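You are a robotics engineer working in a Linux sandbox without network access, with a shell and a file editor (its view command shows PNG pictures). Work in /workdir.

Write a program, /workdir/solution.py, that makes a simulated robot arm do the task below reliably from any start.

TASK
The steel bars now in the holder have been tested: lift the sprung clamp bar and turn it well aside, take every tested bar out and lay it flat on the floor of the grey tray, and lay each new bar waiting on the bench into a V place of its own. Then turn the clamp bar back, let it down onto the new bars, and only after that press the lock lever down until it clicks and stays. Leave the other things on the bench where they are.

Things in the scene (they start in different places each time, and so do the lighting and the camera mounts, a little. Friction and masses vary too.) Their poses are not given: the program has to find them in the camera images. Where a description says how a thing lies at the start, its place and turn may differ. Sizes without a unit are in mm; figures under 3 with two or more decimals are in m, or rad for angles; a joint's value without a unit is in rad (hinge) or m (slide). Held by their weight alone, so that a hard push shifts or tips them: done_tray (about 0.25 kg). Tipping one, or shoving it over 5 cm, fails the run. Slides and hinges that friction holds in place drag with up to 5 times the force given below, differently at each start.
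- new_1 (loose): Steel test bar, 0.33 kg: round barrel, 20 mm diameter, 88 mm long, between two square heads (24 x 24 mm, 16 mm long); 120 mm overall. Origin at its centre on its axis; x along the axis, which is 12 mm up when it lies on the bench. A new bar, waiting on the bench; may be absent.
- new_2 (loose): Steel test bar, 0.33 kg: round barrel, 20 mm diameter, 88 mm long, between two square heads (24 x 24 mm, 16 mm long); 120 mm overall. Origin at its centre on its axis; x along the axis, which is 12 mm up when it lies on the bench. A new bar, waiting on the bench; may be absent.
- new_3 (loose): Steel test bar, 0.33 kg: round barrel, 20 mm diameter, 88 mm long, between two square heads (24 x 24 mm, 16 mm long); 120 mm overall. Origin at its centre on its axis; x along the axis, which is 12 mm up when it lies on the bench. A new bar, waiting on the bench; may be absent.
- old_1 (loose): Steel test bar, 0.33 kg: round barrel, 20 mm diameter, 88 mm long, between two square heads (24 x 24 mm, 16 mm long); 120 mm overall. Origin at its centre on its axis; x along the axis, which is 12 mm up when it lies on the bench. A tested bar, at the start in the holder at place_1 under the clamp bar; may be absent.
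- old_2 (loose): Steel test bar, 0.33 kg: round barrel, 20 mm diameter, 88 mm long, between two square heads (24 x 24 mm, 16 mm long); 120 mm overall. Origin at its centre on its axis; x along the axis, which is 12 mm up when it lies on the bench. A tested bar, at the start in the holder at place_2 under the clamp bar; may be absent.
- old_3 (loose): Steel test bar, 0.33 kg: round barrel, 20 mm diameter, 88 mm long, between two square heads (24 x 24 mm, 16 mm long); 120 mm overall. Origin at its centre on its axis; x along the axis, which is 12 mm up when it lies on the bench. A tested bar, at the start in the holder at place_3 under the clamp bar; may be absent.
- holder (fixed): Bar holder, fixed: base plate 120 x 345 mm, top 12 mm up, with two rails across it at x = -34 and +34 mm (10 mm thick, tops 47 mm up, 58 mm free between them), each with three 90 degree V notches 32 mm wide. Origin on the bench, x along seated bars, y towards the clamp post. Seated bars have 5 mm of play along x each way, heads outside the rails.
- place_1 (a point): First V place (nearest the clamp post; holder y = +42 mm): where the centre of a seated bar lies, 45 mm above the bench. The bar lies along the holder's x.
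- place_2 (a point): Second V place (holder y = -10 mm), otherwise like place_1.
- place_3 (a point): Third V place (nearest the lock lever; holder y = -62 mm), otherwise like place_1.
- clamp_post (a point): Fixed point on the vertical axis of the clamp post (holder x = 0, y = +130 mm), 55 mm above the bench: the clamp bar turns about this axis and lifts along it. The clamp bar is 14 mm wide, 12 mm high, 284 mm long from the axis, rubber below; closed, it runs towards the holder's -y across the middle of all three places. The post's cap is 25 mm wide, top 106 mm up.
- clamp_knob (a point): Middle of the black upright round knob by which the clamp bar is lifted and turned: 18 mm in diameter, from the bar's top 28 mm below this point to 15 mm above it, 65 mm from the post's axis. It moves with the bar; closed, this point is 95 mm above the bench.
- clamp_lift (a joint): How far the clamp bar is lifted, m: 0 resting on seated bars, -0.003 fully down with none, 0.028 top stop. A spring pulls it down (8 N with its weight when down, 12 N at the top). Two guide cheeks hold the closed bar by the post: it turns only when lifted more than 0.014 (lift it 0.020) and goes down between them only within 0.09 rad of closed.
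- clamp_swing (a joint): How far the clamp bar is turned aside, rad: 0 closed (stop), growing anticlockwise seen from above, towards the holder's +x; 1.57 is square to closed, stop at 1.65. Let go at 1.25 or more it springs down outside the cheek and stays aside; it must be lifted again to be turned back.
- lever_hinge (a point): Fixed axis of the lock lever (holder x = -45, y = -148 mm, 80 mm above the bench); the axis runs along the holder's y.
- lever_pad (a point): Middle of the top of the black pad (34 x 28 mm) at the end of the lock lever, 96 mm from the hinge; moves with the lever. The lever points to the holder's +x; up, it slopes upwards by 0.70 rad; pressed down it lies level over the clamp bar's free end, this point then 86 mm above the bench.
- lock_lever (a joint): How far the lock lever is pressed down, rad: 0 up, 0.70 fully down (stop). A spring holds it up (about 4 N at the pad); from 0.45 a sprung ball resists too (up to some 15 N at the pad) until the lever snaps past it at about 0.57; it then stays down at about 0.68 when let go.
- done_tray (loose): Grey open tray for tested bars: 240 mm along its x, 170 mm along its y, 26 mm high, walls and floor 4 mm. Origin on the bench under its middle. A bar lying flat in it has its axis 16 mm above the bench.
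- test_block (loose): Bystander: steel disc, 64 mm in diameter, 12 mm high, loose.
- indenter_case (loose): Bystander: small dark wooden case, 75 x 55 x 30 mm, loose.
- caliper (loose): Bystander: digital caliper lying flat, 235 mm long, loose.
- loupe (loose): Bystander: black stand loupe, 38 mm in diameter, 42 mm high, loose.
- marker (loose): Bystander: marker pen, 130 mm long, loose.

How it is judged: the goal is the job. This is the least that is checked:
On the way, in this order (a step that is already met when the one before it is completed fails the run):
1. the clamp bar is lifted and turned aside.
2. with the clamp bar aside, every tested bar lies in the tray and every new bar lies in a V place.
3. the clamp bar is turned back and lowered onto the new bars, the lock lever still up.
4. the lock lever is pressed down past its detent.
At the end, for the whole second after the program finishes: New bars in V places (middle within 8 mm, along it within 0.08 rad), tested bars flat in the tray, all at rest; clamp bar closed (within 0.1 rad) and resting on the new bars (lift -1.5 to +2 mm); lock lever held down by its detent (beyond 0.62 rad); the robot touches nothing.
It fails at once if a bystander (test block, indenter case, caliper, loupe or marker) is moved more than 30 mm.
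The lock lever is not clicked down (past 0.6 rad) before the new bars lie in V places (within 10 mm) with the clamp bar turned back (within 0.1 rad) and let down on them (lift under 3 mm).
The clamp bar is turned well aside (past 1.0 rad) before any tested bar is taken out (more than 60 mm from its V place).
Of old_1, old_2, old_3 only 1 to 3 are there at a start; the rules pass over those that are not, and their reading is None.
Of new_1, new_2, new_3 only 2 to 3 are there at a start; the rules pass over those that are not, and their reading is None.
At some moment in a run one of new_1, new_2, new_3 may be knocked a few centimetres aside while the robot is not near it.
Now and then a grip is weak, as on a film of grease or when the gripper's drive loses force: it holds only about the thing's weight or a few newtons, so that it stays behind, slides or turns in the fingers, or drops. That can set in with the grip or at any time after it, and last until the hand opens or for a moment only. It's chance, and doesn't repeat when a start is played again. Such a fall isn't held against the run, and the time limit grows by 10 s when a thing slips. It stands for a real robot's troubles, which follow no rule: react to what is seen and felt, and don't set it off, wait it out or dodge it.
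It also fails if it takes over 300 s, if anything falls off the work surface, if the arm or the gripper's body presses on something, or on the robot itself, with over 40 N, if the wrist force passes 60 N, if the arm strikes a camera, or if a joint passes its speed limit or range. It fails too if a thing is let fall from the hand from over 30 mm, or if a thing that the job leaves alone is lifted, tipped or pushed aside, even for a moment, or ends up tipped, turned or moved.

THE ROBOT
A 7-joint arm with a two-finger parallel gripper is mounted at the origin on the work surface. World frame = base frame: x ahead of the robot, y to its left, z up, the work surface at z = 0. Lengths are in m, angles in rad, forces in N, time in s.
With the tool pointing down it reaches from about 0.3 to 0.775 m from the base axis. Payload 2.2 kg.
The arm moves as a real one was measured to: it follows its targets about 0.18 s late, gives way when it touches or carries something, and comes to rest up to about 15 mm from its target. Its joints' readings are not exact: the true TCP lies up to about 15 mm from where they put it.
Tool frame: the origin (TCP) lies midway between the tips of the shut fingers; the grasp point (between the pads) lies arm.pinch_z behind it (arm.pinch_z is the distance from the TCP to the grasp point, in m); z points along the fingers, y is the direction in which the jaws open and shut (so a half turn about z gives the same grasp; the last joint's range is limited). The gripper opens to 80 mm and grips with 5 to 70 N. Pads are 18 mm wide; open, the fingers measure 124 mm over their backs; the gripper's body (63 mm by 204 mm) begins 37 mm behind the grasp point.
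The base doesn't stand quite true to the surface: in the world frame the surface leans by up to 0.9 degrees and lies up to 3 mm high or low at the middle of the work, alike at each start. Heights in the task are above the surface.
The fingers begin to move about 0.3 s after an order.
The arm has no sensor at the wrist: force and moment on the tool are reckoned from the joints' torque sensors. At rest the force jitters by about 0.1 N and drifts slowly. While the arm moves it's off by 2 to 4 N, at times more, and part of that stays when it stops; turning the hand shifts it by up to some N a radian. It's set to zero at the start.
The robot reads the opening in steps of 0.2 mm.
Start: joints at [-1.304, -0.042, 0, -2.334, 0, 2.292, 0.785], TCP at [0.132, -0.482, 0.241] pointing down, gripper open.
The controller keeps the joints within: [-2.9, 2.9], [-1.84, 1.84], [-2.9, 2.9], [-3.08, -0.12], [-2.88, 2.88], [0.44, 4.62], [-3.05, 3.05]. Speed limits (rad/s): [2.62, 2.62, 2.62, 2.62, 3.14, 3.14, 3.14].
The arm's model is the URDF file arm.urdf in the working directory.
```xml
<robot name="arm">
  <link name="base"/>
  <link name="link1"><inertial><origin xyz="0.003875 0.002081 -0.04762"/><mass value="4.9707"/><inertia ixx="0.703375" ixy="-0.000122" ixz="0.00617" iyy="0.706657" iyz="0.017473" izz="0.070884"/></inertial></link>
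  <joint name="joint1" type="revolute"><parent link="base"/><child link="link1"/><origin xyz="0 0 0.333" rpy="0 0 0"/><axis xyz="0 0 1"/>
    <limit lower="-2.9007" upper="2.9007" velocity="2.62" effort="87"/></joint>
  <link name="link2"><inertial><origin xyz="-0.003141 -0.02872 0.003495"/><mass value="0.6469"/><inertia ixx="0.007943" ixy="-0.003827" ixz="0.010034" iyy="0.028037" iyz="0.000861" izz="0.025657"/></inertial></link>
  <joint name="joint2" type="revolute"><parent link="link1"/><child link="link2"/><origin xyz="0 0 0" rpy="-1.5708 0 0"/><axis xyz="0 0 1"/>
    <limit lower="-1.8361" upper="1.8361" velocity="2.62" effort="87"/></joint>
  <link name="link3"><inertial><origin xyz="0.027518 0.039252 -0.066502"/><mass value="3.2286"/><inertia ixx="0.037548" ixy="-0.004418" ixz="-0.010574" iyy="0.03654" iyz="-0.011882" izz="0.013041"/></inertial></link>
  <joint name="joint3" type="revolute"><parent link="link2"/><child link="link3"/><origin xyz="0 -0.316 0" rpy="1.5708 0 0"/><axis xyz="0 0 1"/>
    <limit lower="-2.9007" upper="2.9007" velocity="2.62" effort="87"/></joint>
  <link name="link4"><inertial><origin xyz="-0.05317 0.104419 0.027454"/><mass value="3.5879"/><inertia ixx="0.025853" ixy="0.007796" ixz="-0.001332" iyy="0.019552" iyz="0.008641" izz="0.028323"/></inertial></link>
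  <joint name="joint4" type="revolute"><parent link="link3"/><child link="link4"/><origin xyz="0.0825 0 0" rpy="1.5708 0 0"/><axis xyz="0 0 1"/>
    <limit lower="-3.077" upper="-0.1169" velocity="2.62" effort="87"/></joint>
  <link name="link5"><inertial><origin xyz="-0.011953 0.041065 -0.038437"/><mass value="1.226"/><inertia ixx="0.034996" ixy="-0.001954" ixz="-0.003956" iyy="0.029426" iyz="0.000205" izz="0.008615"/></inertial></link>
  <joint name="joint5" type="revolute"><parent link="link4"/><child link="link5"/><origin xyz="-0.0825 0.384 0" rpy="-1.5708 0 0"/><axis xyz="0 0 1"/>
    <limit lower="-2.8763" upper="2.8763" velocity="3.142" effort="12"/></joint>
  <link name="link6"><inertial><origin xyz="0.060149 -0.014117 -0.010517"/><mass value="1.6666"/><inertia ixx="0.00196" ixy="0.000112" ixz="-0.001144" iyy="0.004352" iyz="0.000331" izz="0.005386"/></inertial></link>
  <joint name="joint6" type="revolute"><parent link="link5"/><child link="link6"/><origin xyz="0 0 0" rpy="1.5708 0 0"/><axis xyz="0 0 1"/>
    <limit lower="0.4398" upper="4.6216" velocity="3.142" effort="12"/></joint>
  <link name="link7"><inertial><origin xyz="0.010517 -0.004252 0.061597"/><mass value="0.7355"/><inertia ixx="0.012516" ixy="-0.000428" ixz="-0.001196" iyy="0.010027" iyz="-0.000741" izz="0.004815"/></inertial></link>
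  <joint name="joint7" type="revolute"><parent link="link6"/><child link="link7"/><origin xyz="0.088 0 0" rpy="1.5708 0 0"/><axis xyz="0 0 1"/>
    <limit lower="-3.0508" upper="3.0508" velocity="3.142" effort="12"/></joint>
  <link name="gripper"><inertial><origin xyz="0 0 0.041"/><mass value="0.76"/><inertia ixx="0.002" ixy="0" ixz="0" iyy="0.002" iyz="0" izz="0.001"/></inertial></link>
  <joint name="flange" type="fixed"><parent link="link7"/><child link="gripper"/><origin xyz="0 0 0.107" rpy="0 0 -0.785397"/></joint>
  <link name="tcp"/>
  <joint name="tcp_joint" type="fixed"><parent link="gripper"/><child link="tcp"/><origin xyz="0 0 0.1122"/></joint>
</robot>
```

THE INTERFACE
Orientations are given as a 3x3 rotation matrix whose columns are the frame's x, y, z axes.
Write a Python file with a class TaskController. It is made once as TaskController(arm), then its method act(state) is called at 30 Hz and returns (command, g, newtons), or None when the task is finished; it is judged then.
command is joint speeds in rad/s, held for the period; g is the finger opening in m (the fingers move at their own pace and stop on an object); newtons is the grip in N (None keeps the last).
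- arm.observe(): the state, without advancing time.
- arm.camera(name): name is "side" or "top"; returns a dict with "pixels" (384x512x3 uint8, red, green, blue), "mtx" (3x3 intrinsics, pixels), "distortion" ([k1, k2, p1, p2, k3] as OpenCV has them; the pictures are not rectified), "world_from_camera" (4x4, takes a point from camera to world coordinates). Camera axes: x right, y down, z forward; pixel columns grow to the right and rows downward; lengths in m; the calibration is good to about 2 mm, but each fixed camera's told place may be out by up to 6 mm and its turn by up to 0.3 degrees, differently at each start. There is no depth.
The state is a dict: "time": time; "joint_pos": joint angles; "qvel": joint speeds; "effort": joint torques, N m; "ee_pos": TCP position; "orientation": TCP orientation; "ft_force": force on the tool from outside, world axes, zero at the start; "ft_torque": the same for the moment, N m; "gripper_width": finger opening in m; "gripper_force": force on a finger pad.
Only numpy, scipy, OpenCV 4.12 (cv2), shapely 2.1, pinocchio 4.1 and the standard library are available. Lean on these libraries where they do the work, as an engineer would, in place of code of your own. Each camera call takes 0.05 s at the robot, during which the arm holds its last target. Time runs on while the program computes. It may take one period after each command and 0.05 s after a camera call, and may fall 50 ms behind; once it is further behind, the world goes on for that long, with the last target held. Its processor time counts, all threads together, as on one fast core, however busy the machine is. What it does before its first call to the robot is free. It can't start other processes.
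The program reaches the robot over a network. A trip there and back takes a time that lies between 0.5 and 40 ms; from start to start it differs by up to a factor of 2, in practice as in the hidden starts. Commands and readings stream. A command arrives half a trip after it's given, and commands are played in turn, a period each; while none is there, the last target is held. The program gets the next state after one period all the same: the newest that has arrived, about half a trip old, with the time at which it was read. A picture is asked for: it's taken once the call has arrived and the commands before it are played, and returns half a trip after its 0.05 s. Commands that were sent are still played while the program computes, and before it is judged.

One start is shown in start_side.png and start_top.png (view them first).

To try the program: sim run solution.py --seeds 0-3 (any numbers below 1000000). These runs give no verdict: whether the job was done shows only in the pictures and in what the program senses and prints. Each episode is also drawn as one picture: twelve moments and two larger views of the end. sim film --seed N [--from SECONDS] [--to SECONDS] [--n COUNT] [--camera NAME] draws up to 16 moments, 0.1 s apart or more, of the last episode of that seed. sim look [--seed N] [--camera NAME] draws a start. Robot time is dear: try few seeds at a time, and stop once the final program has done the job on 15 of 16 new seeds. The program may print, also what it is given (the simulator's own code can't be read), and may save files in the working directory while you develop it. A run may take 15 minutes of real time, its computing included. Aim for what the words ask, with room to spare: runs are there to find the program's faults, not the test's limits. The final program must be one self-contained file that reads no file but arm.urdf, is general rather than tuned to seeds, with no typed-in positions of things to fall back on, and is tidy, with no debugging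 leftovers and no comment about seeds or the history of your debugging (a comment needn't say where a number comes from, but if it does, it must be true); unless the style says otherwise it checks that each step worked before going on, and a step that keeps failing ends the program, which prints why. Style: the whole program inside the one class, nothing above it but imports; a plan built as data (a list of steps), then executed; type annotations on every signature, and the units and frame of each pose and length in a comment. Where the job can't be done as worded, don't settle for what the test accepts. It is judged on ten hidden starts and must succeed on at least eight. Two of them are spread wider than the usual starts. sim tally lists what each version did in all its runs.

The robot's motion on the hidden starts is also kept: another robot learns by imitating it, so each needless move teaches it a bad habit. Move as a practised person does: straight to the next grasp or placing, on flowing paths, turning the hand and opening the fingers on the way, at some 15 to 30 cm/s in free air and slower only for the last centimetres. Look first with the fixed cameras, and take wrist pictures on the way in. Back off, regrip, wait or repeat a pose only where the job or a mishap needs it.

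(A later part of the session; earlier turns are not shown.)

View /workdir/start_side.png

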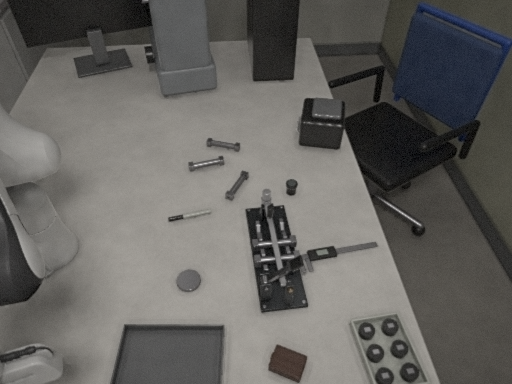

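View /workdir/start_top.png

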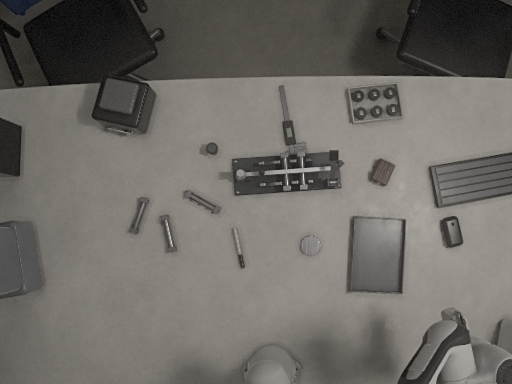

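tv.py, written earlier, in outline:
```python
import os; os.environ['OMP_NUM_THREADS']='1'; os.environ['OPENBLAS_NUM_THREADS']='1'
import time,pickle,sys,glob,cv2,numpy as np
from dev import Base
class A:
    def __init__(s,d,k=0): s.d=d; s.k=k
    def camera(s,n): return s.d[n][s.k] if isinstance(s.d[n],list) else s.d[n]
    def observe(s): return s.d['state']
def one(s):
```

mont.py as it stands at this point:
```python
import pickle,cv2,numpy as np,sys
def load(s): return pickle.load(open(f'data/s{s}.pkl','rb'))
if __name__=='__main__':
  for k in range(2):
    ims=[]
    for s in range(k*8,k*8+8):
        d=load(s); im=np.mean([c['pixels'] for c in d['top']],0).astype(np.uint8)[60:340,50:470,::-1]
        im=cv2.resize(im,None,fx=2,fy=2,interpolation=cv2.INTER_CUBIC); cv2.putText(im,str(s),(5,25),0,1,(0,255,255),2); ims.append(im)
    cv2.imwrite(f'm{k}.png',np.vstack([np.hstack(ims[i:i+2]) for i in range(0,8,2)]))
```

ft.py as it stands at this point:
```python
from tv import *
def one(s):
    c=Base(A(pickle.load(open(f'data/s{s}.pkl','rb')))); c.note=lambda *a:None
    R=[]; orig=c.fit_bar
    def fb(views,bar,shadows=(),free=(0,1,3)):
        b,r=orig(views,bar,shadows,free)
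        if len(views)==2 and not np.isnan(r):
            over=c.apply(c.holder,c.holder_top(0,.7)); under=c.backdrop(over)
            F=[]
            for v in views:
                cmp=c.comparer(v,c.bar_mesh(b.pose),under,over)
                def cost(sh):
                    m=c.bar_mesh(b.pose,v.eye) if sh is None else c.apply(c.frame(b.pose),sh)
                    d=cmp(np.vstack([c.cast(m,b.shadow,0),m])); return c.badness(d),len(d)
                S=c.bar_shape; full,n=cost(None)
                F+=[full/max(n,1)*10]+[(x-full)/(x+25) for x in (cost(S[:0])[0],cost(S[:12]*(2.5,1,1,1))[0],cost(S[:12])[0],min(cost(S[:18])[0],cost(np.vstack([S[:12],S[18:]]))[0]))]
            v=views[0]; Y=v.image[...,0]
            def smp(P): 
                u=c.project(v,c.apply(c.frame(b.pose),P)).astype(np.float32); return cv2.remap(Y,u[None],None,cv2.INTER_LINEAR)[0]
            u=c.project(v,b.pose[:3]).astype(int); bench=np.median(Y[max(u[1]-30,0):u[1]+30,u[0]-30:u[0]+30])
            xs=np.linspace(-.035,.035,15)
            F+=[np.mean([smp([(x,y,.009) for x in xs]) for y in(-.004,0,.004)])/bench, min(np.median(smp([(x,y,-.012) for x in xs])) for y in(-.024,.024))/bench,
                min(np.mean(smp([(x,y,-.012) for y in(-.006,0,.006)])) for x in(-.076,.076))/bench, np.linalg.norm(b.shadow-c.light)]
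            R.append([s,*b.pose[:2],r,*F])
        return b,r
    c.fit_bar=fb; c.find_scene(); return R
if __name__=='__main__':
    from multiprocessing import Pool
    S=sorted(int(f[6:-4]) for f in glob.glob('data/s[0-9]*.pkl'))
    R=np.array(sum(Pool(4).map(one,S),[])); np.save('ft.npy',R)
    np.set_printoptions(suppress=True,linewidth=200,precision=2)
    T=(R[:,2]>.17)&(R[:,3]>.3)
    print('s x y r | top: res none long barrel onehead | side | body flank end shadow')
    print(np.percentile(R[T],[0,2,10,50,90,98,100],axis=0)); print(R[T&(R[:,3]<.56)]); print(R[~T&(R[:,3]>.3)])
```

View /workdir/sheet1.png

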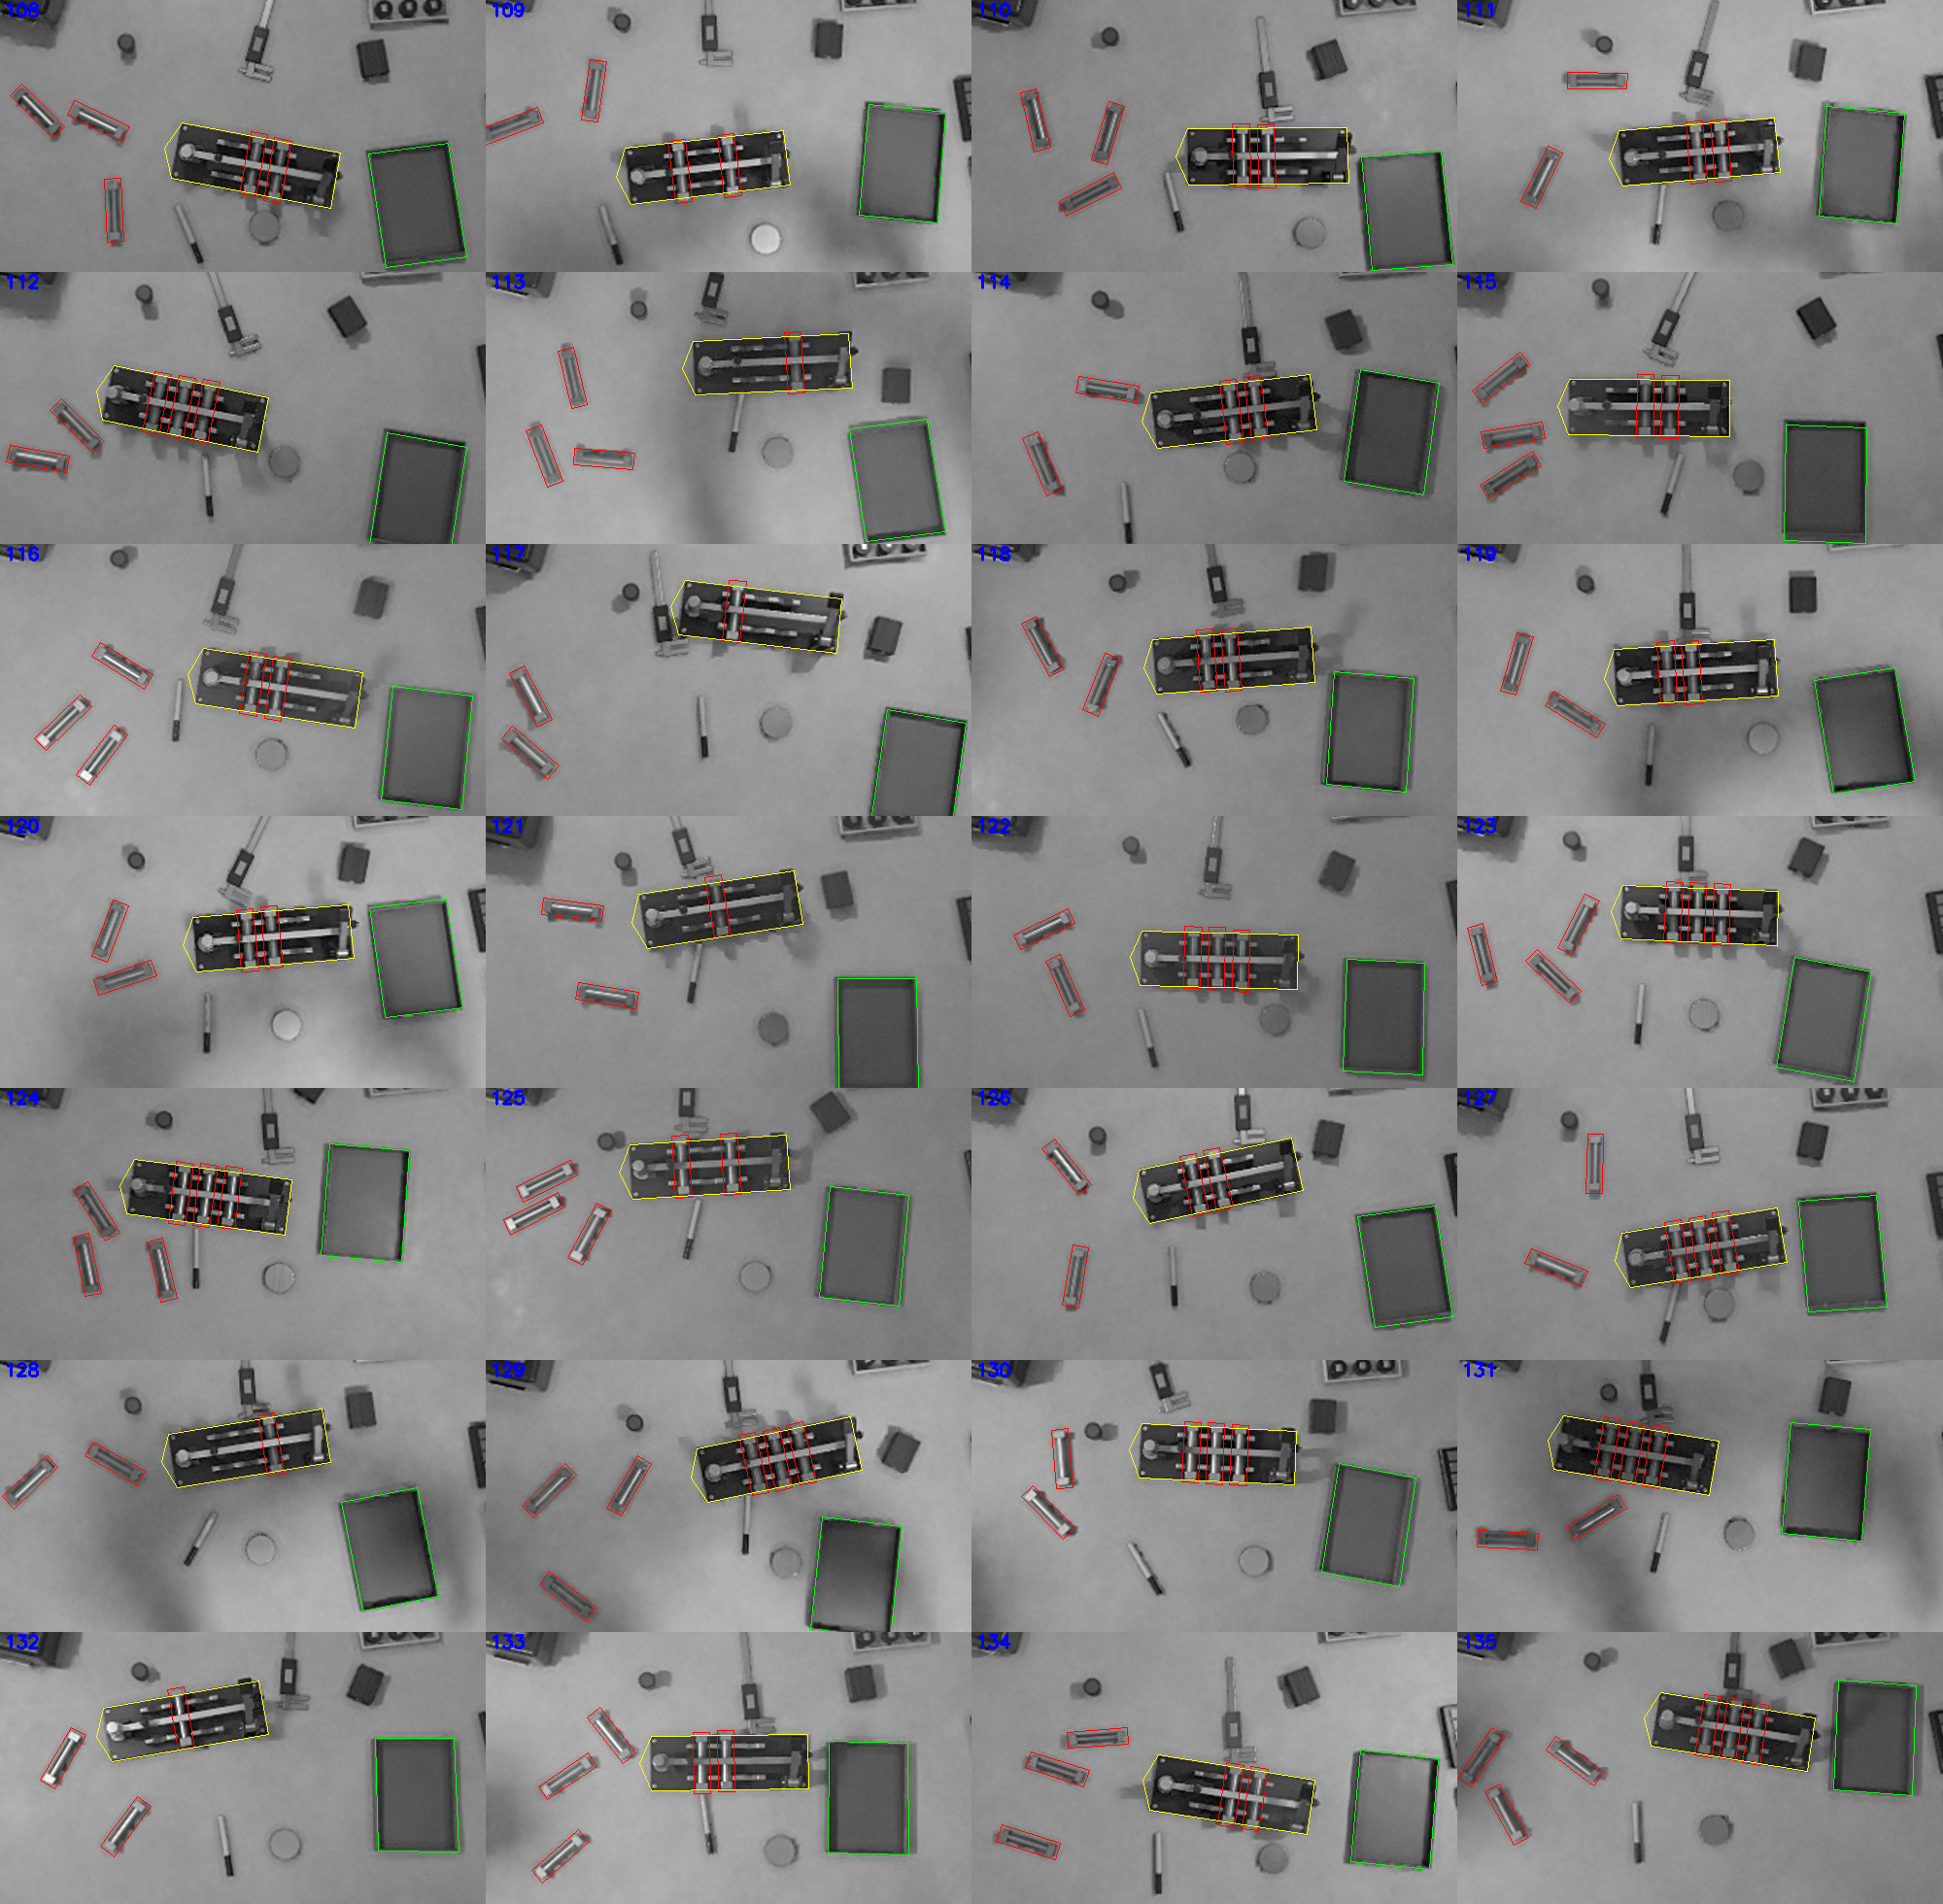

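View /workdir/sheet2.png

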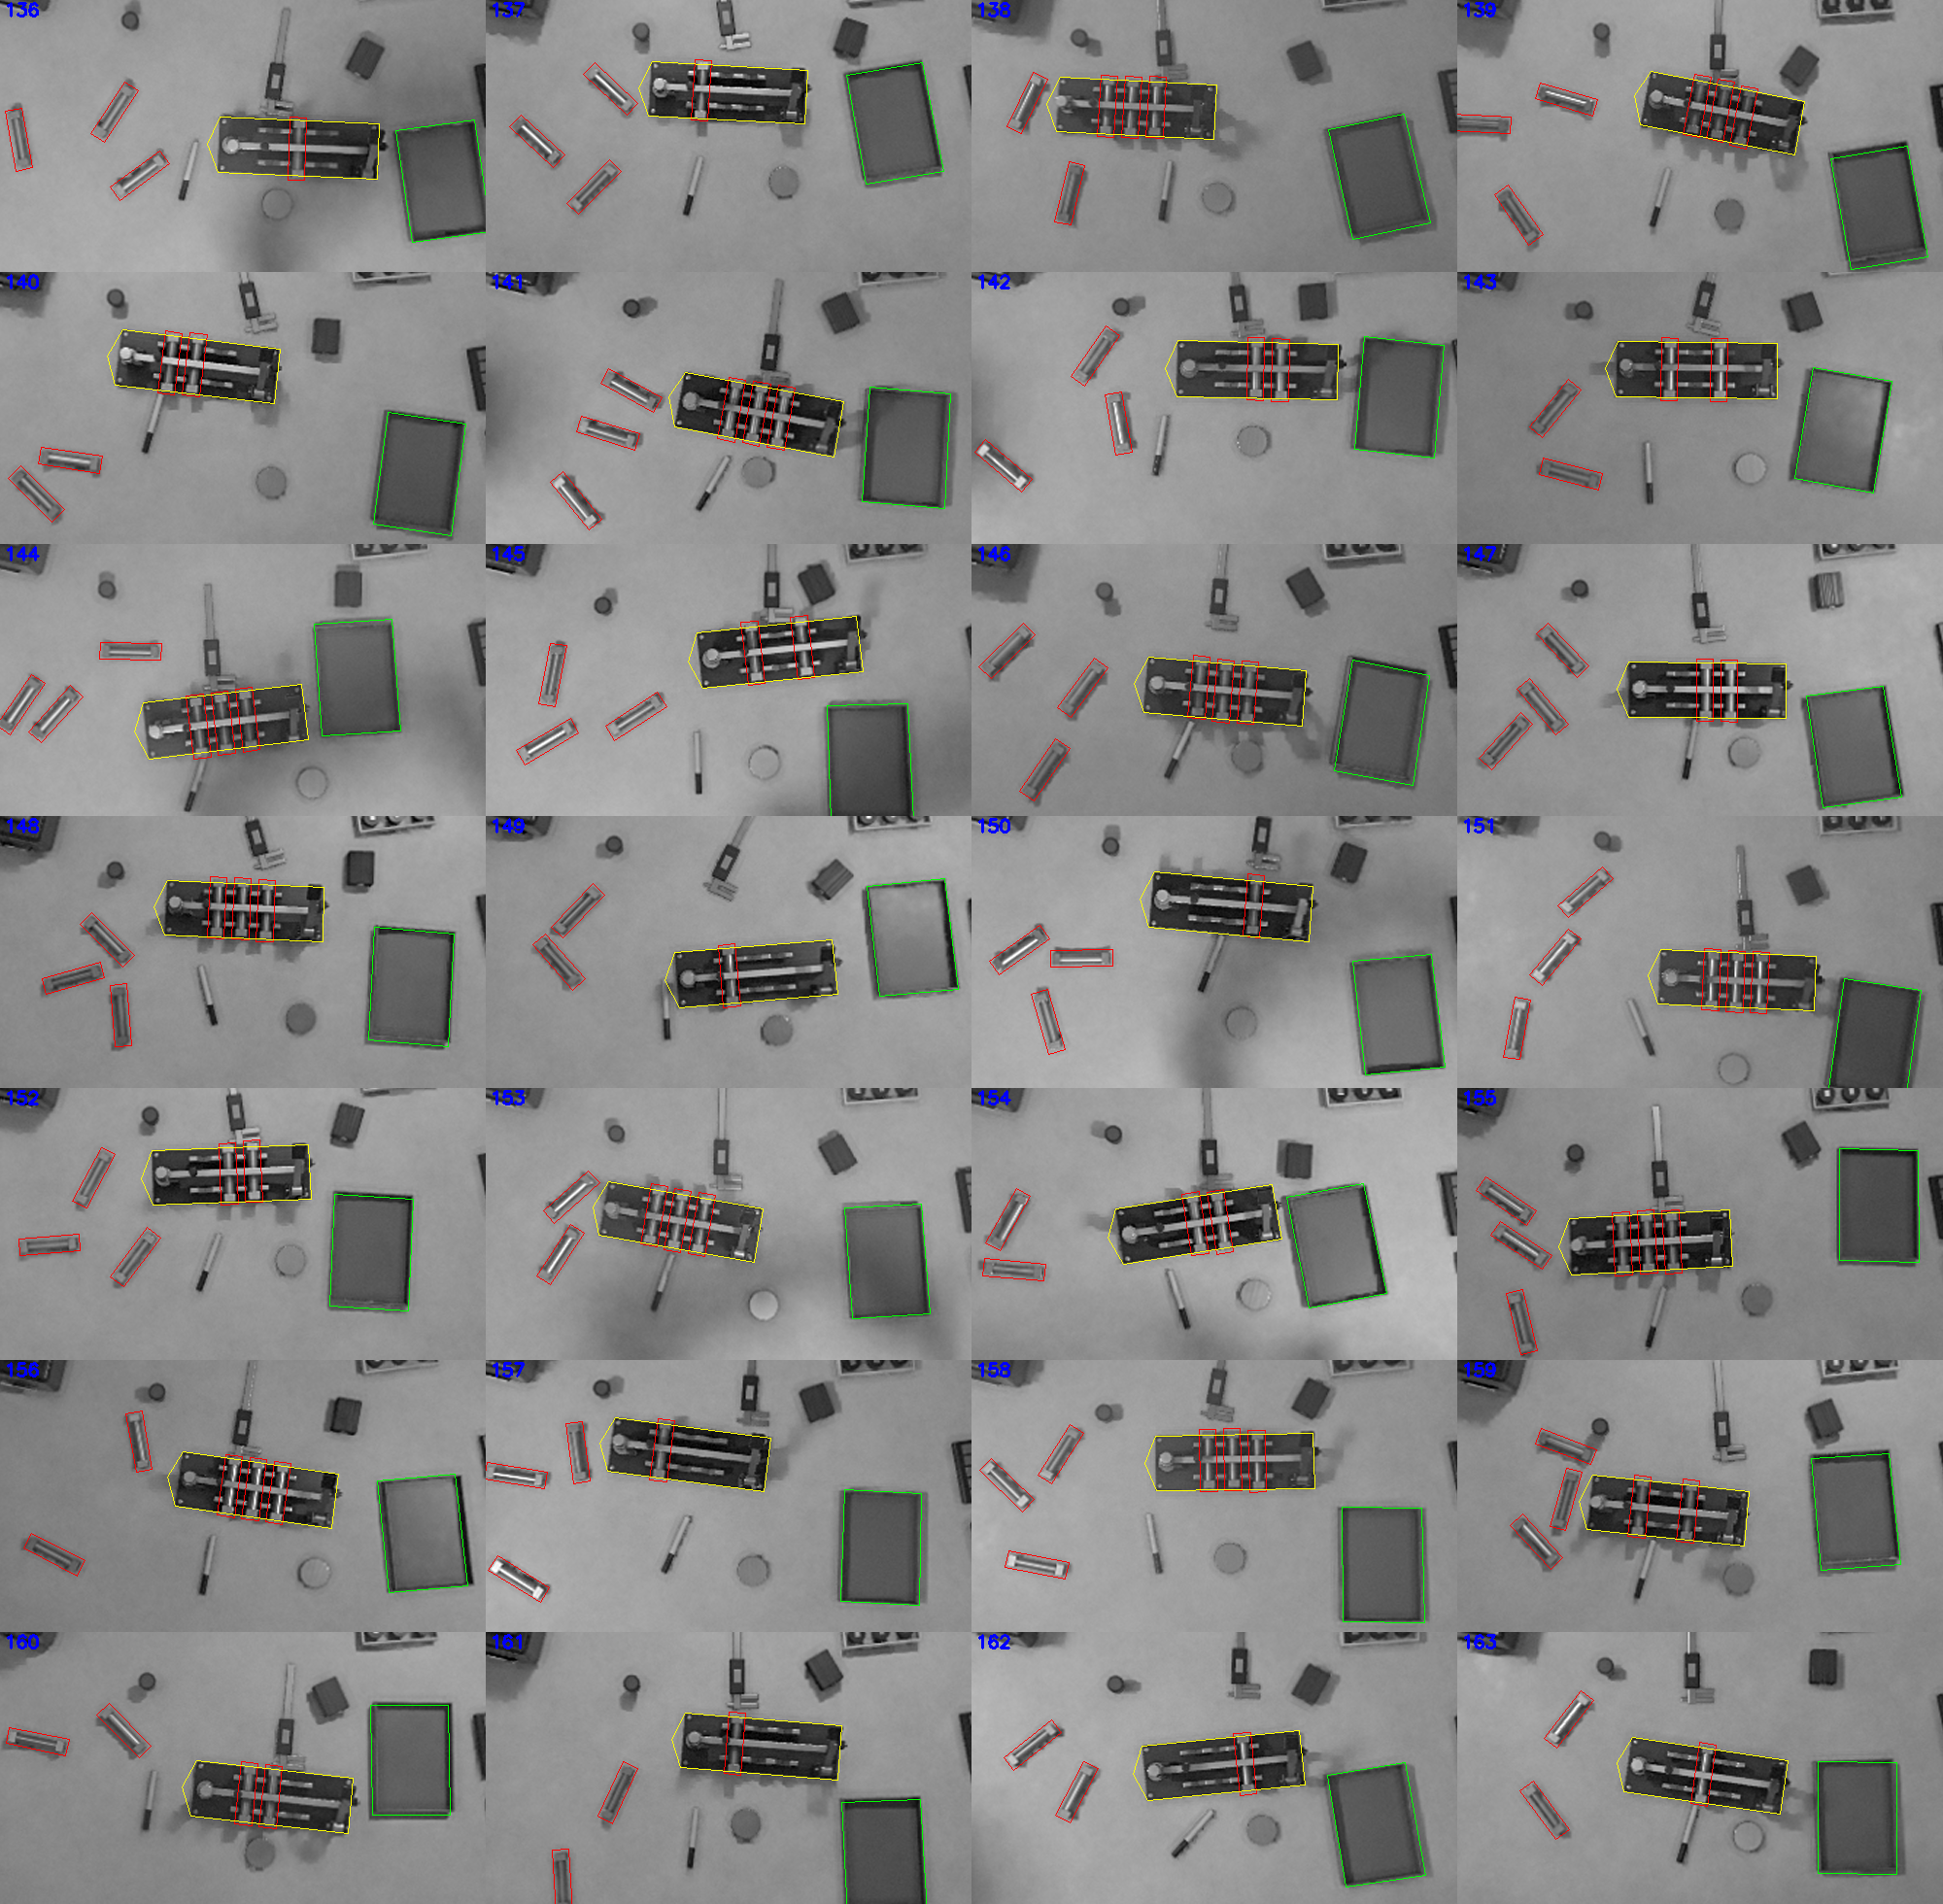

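```bash
cd /workdir && cat > dry.py <<'E'
from tv import *
def one(s):
    c=Base(A(pickle.load(open(f'data/s{s}.pkl','rb')))); P=[]
    def note(*a):
        if a[0]=='peaks': P.append(np.array(sorted(a[1],reverse=True)))
    c.note=note; c.find_scene(); c.note=lambda *a:None
    top=c.look('top'); k=4; u=c.project(top,c.tray_pose[:3])
    im=cv2.cvtColor(cv2.resize(cv2.getRectSubPix(top.image[...,0].copy(),(80,100),u),None,fx=k,fy=k,interpolation=cv2.INTER_CUBIC).clip(0,255).astype(np.uint8),cv2.COLOR_GRAY2BGR)
    for p in c.apply(c.tray,[(x,y,.026) for x in(-.12,0,.12) for y in(-.085,0,.085)]): cv2.circle(im,((c.project(top,p)-u)*k+(159.5,199.5)).round().astype(int),2,(0,0,255),-1)
    cv2.putText(im,str(s),(4,16),0,.6,(255,0,0),2)
    dev=np.hypot(*(P[1][0,1:3]-c.tray_pose[:2]))*1e3
    H=P[0]; o=H[(np.hypot(*(H[:,1:3]-H[0,1:3]).T)>.03)|(abs(np.sin(H[:,4]-H[0,4]))>.25)][0]
    out=[]
    def pick(bar,t):
        out.append('%s%.0f%s'%('T' if bar.tested else 'N',t.cost,'' if t.grip in c.GRIPS else '!'+str(t.grip))); bar.pose=t.target; c.goal=c.hand_on(t.target,*t.grip)
        if not c.is_done(bar): out.append('PARK')
        return None
        yield
    c.pick=pick; c.swing=1.5; c.goal=c.knob_pose(1.5,0,c.holder_yaw-np.pi/2)
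    for _ in range(9):
        st=c.plan()[0]
        if 'close' in st.name: break
        try: list(st.run())
        except c.Mishap as e: out.append('FAIL '+str(e)); break
    return s,dev,im,' '.join(out),H[0,0]-o[0],o[1:5]-H[0,1:5]
if __name__=='__main__':
    from multiprocessing import Pool
    S=sorted(int(f[6:-4]) for f in glob.glob('data/s[0-9]*.pkl'))
    R=Pool(4).map(one,S)
    import re
    for r in R:
        if re.search(r'!|PARK|FAIL|[TN](1[1-9]|[2-9]\d)',r[3]): print(r[0],r[3])
    print('holder margins',[(r[0],round(r[4],2),r[5].round(2).tolist()) for r in sorted(R,key=lambda r:r[4])[:4]])
    R.sort(key=lambda r:-r[1]); print([(r[0],round(r[1])) for r in R[:12]])
    I=[r[2] for r in R[:10]]+[r[2] for r in R if r[0] in(156,160)]
    cv2.imwrite('z.png',np.vstack([np.hstack(I[:6]),np.hstack(I[6:12])]))
E
python dry.py
```

View /workdir/z.png

```text
107 T5 T3 T6 N1 FAIL the hand has no room to take the bar
109 T3 T6 N2 FAIL the hand has no room to take the bar
127 T5 T2 T5 N3 FAIL the hand has no room to take the bar
holder margins [(151, np.float64(0.08), [-0.02, -0.23, 0.0, 2.94]), (103, np.float64(0.12), [-0.03, -0.23, 0.0, 0.14]), (136, np.float64(0.12), [-0.01, -0.21, 0.0, -3.01]), (129, np.float64(0.12), [-0.02, -0.0, 0.0, 2.87])]
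[(146, 13), (161, 13), (137, 13), (130, 12), (108, 12), (118, 12), (113, 12), (3, 11), (148, 11), (139, 11), (9, 11), (111, 11)]
```

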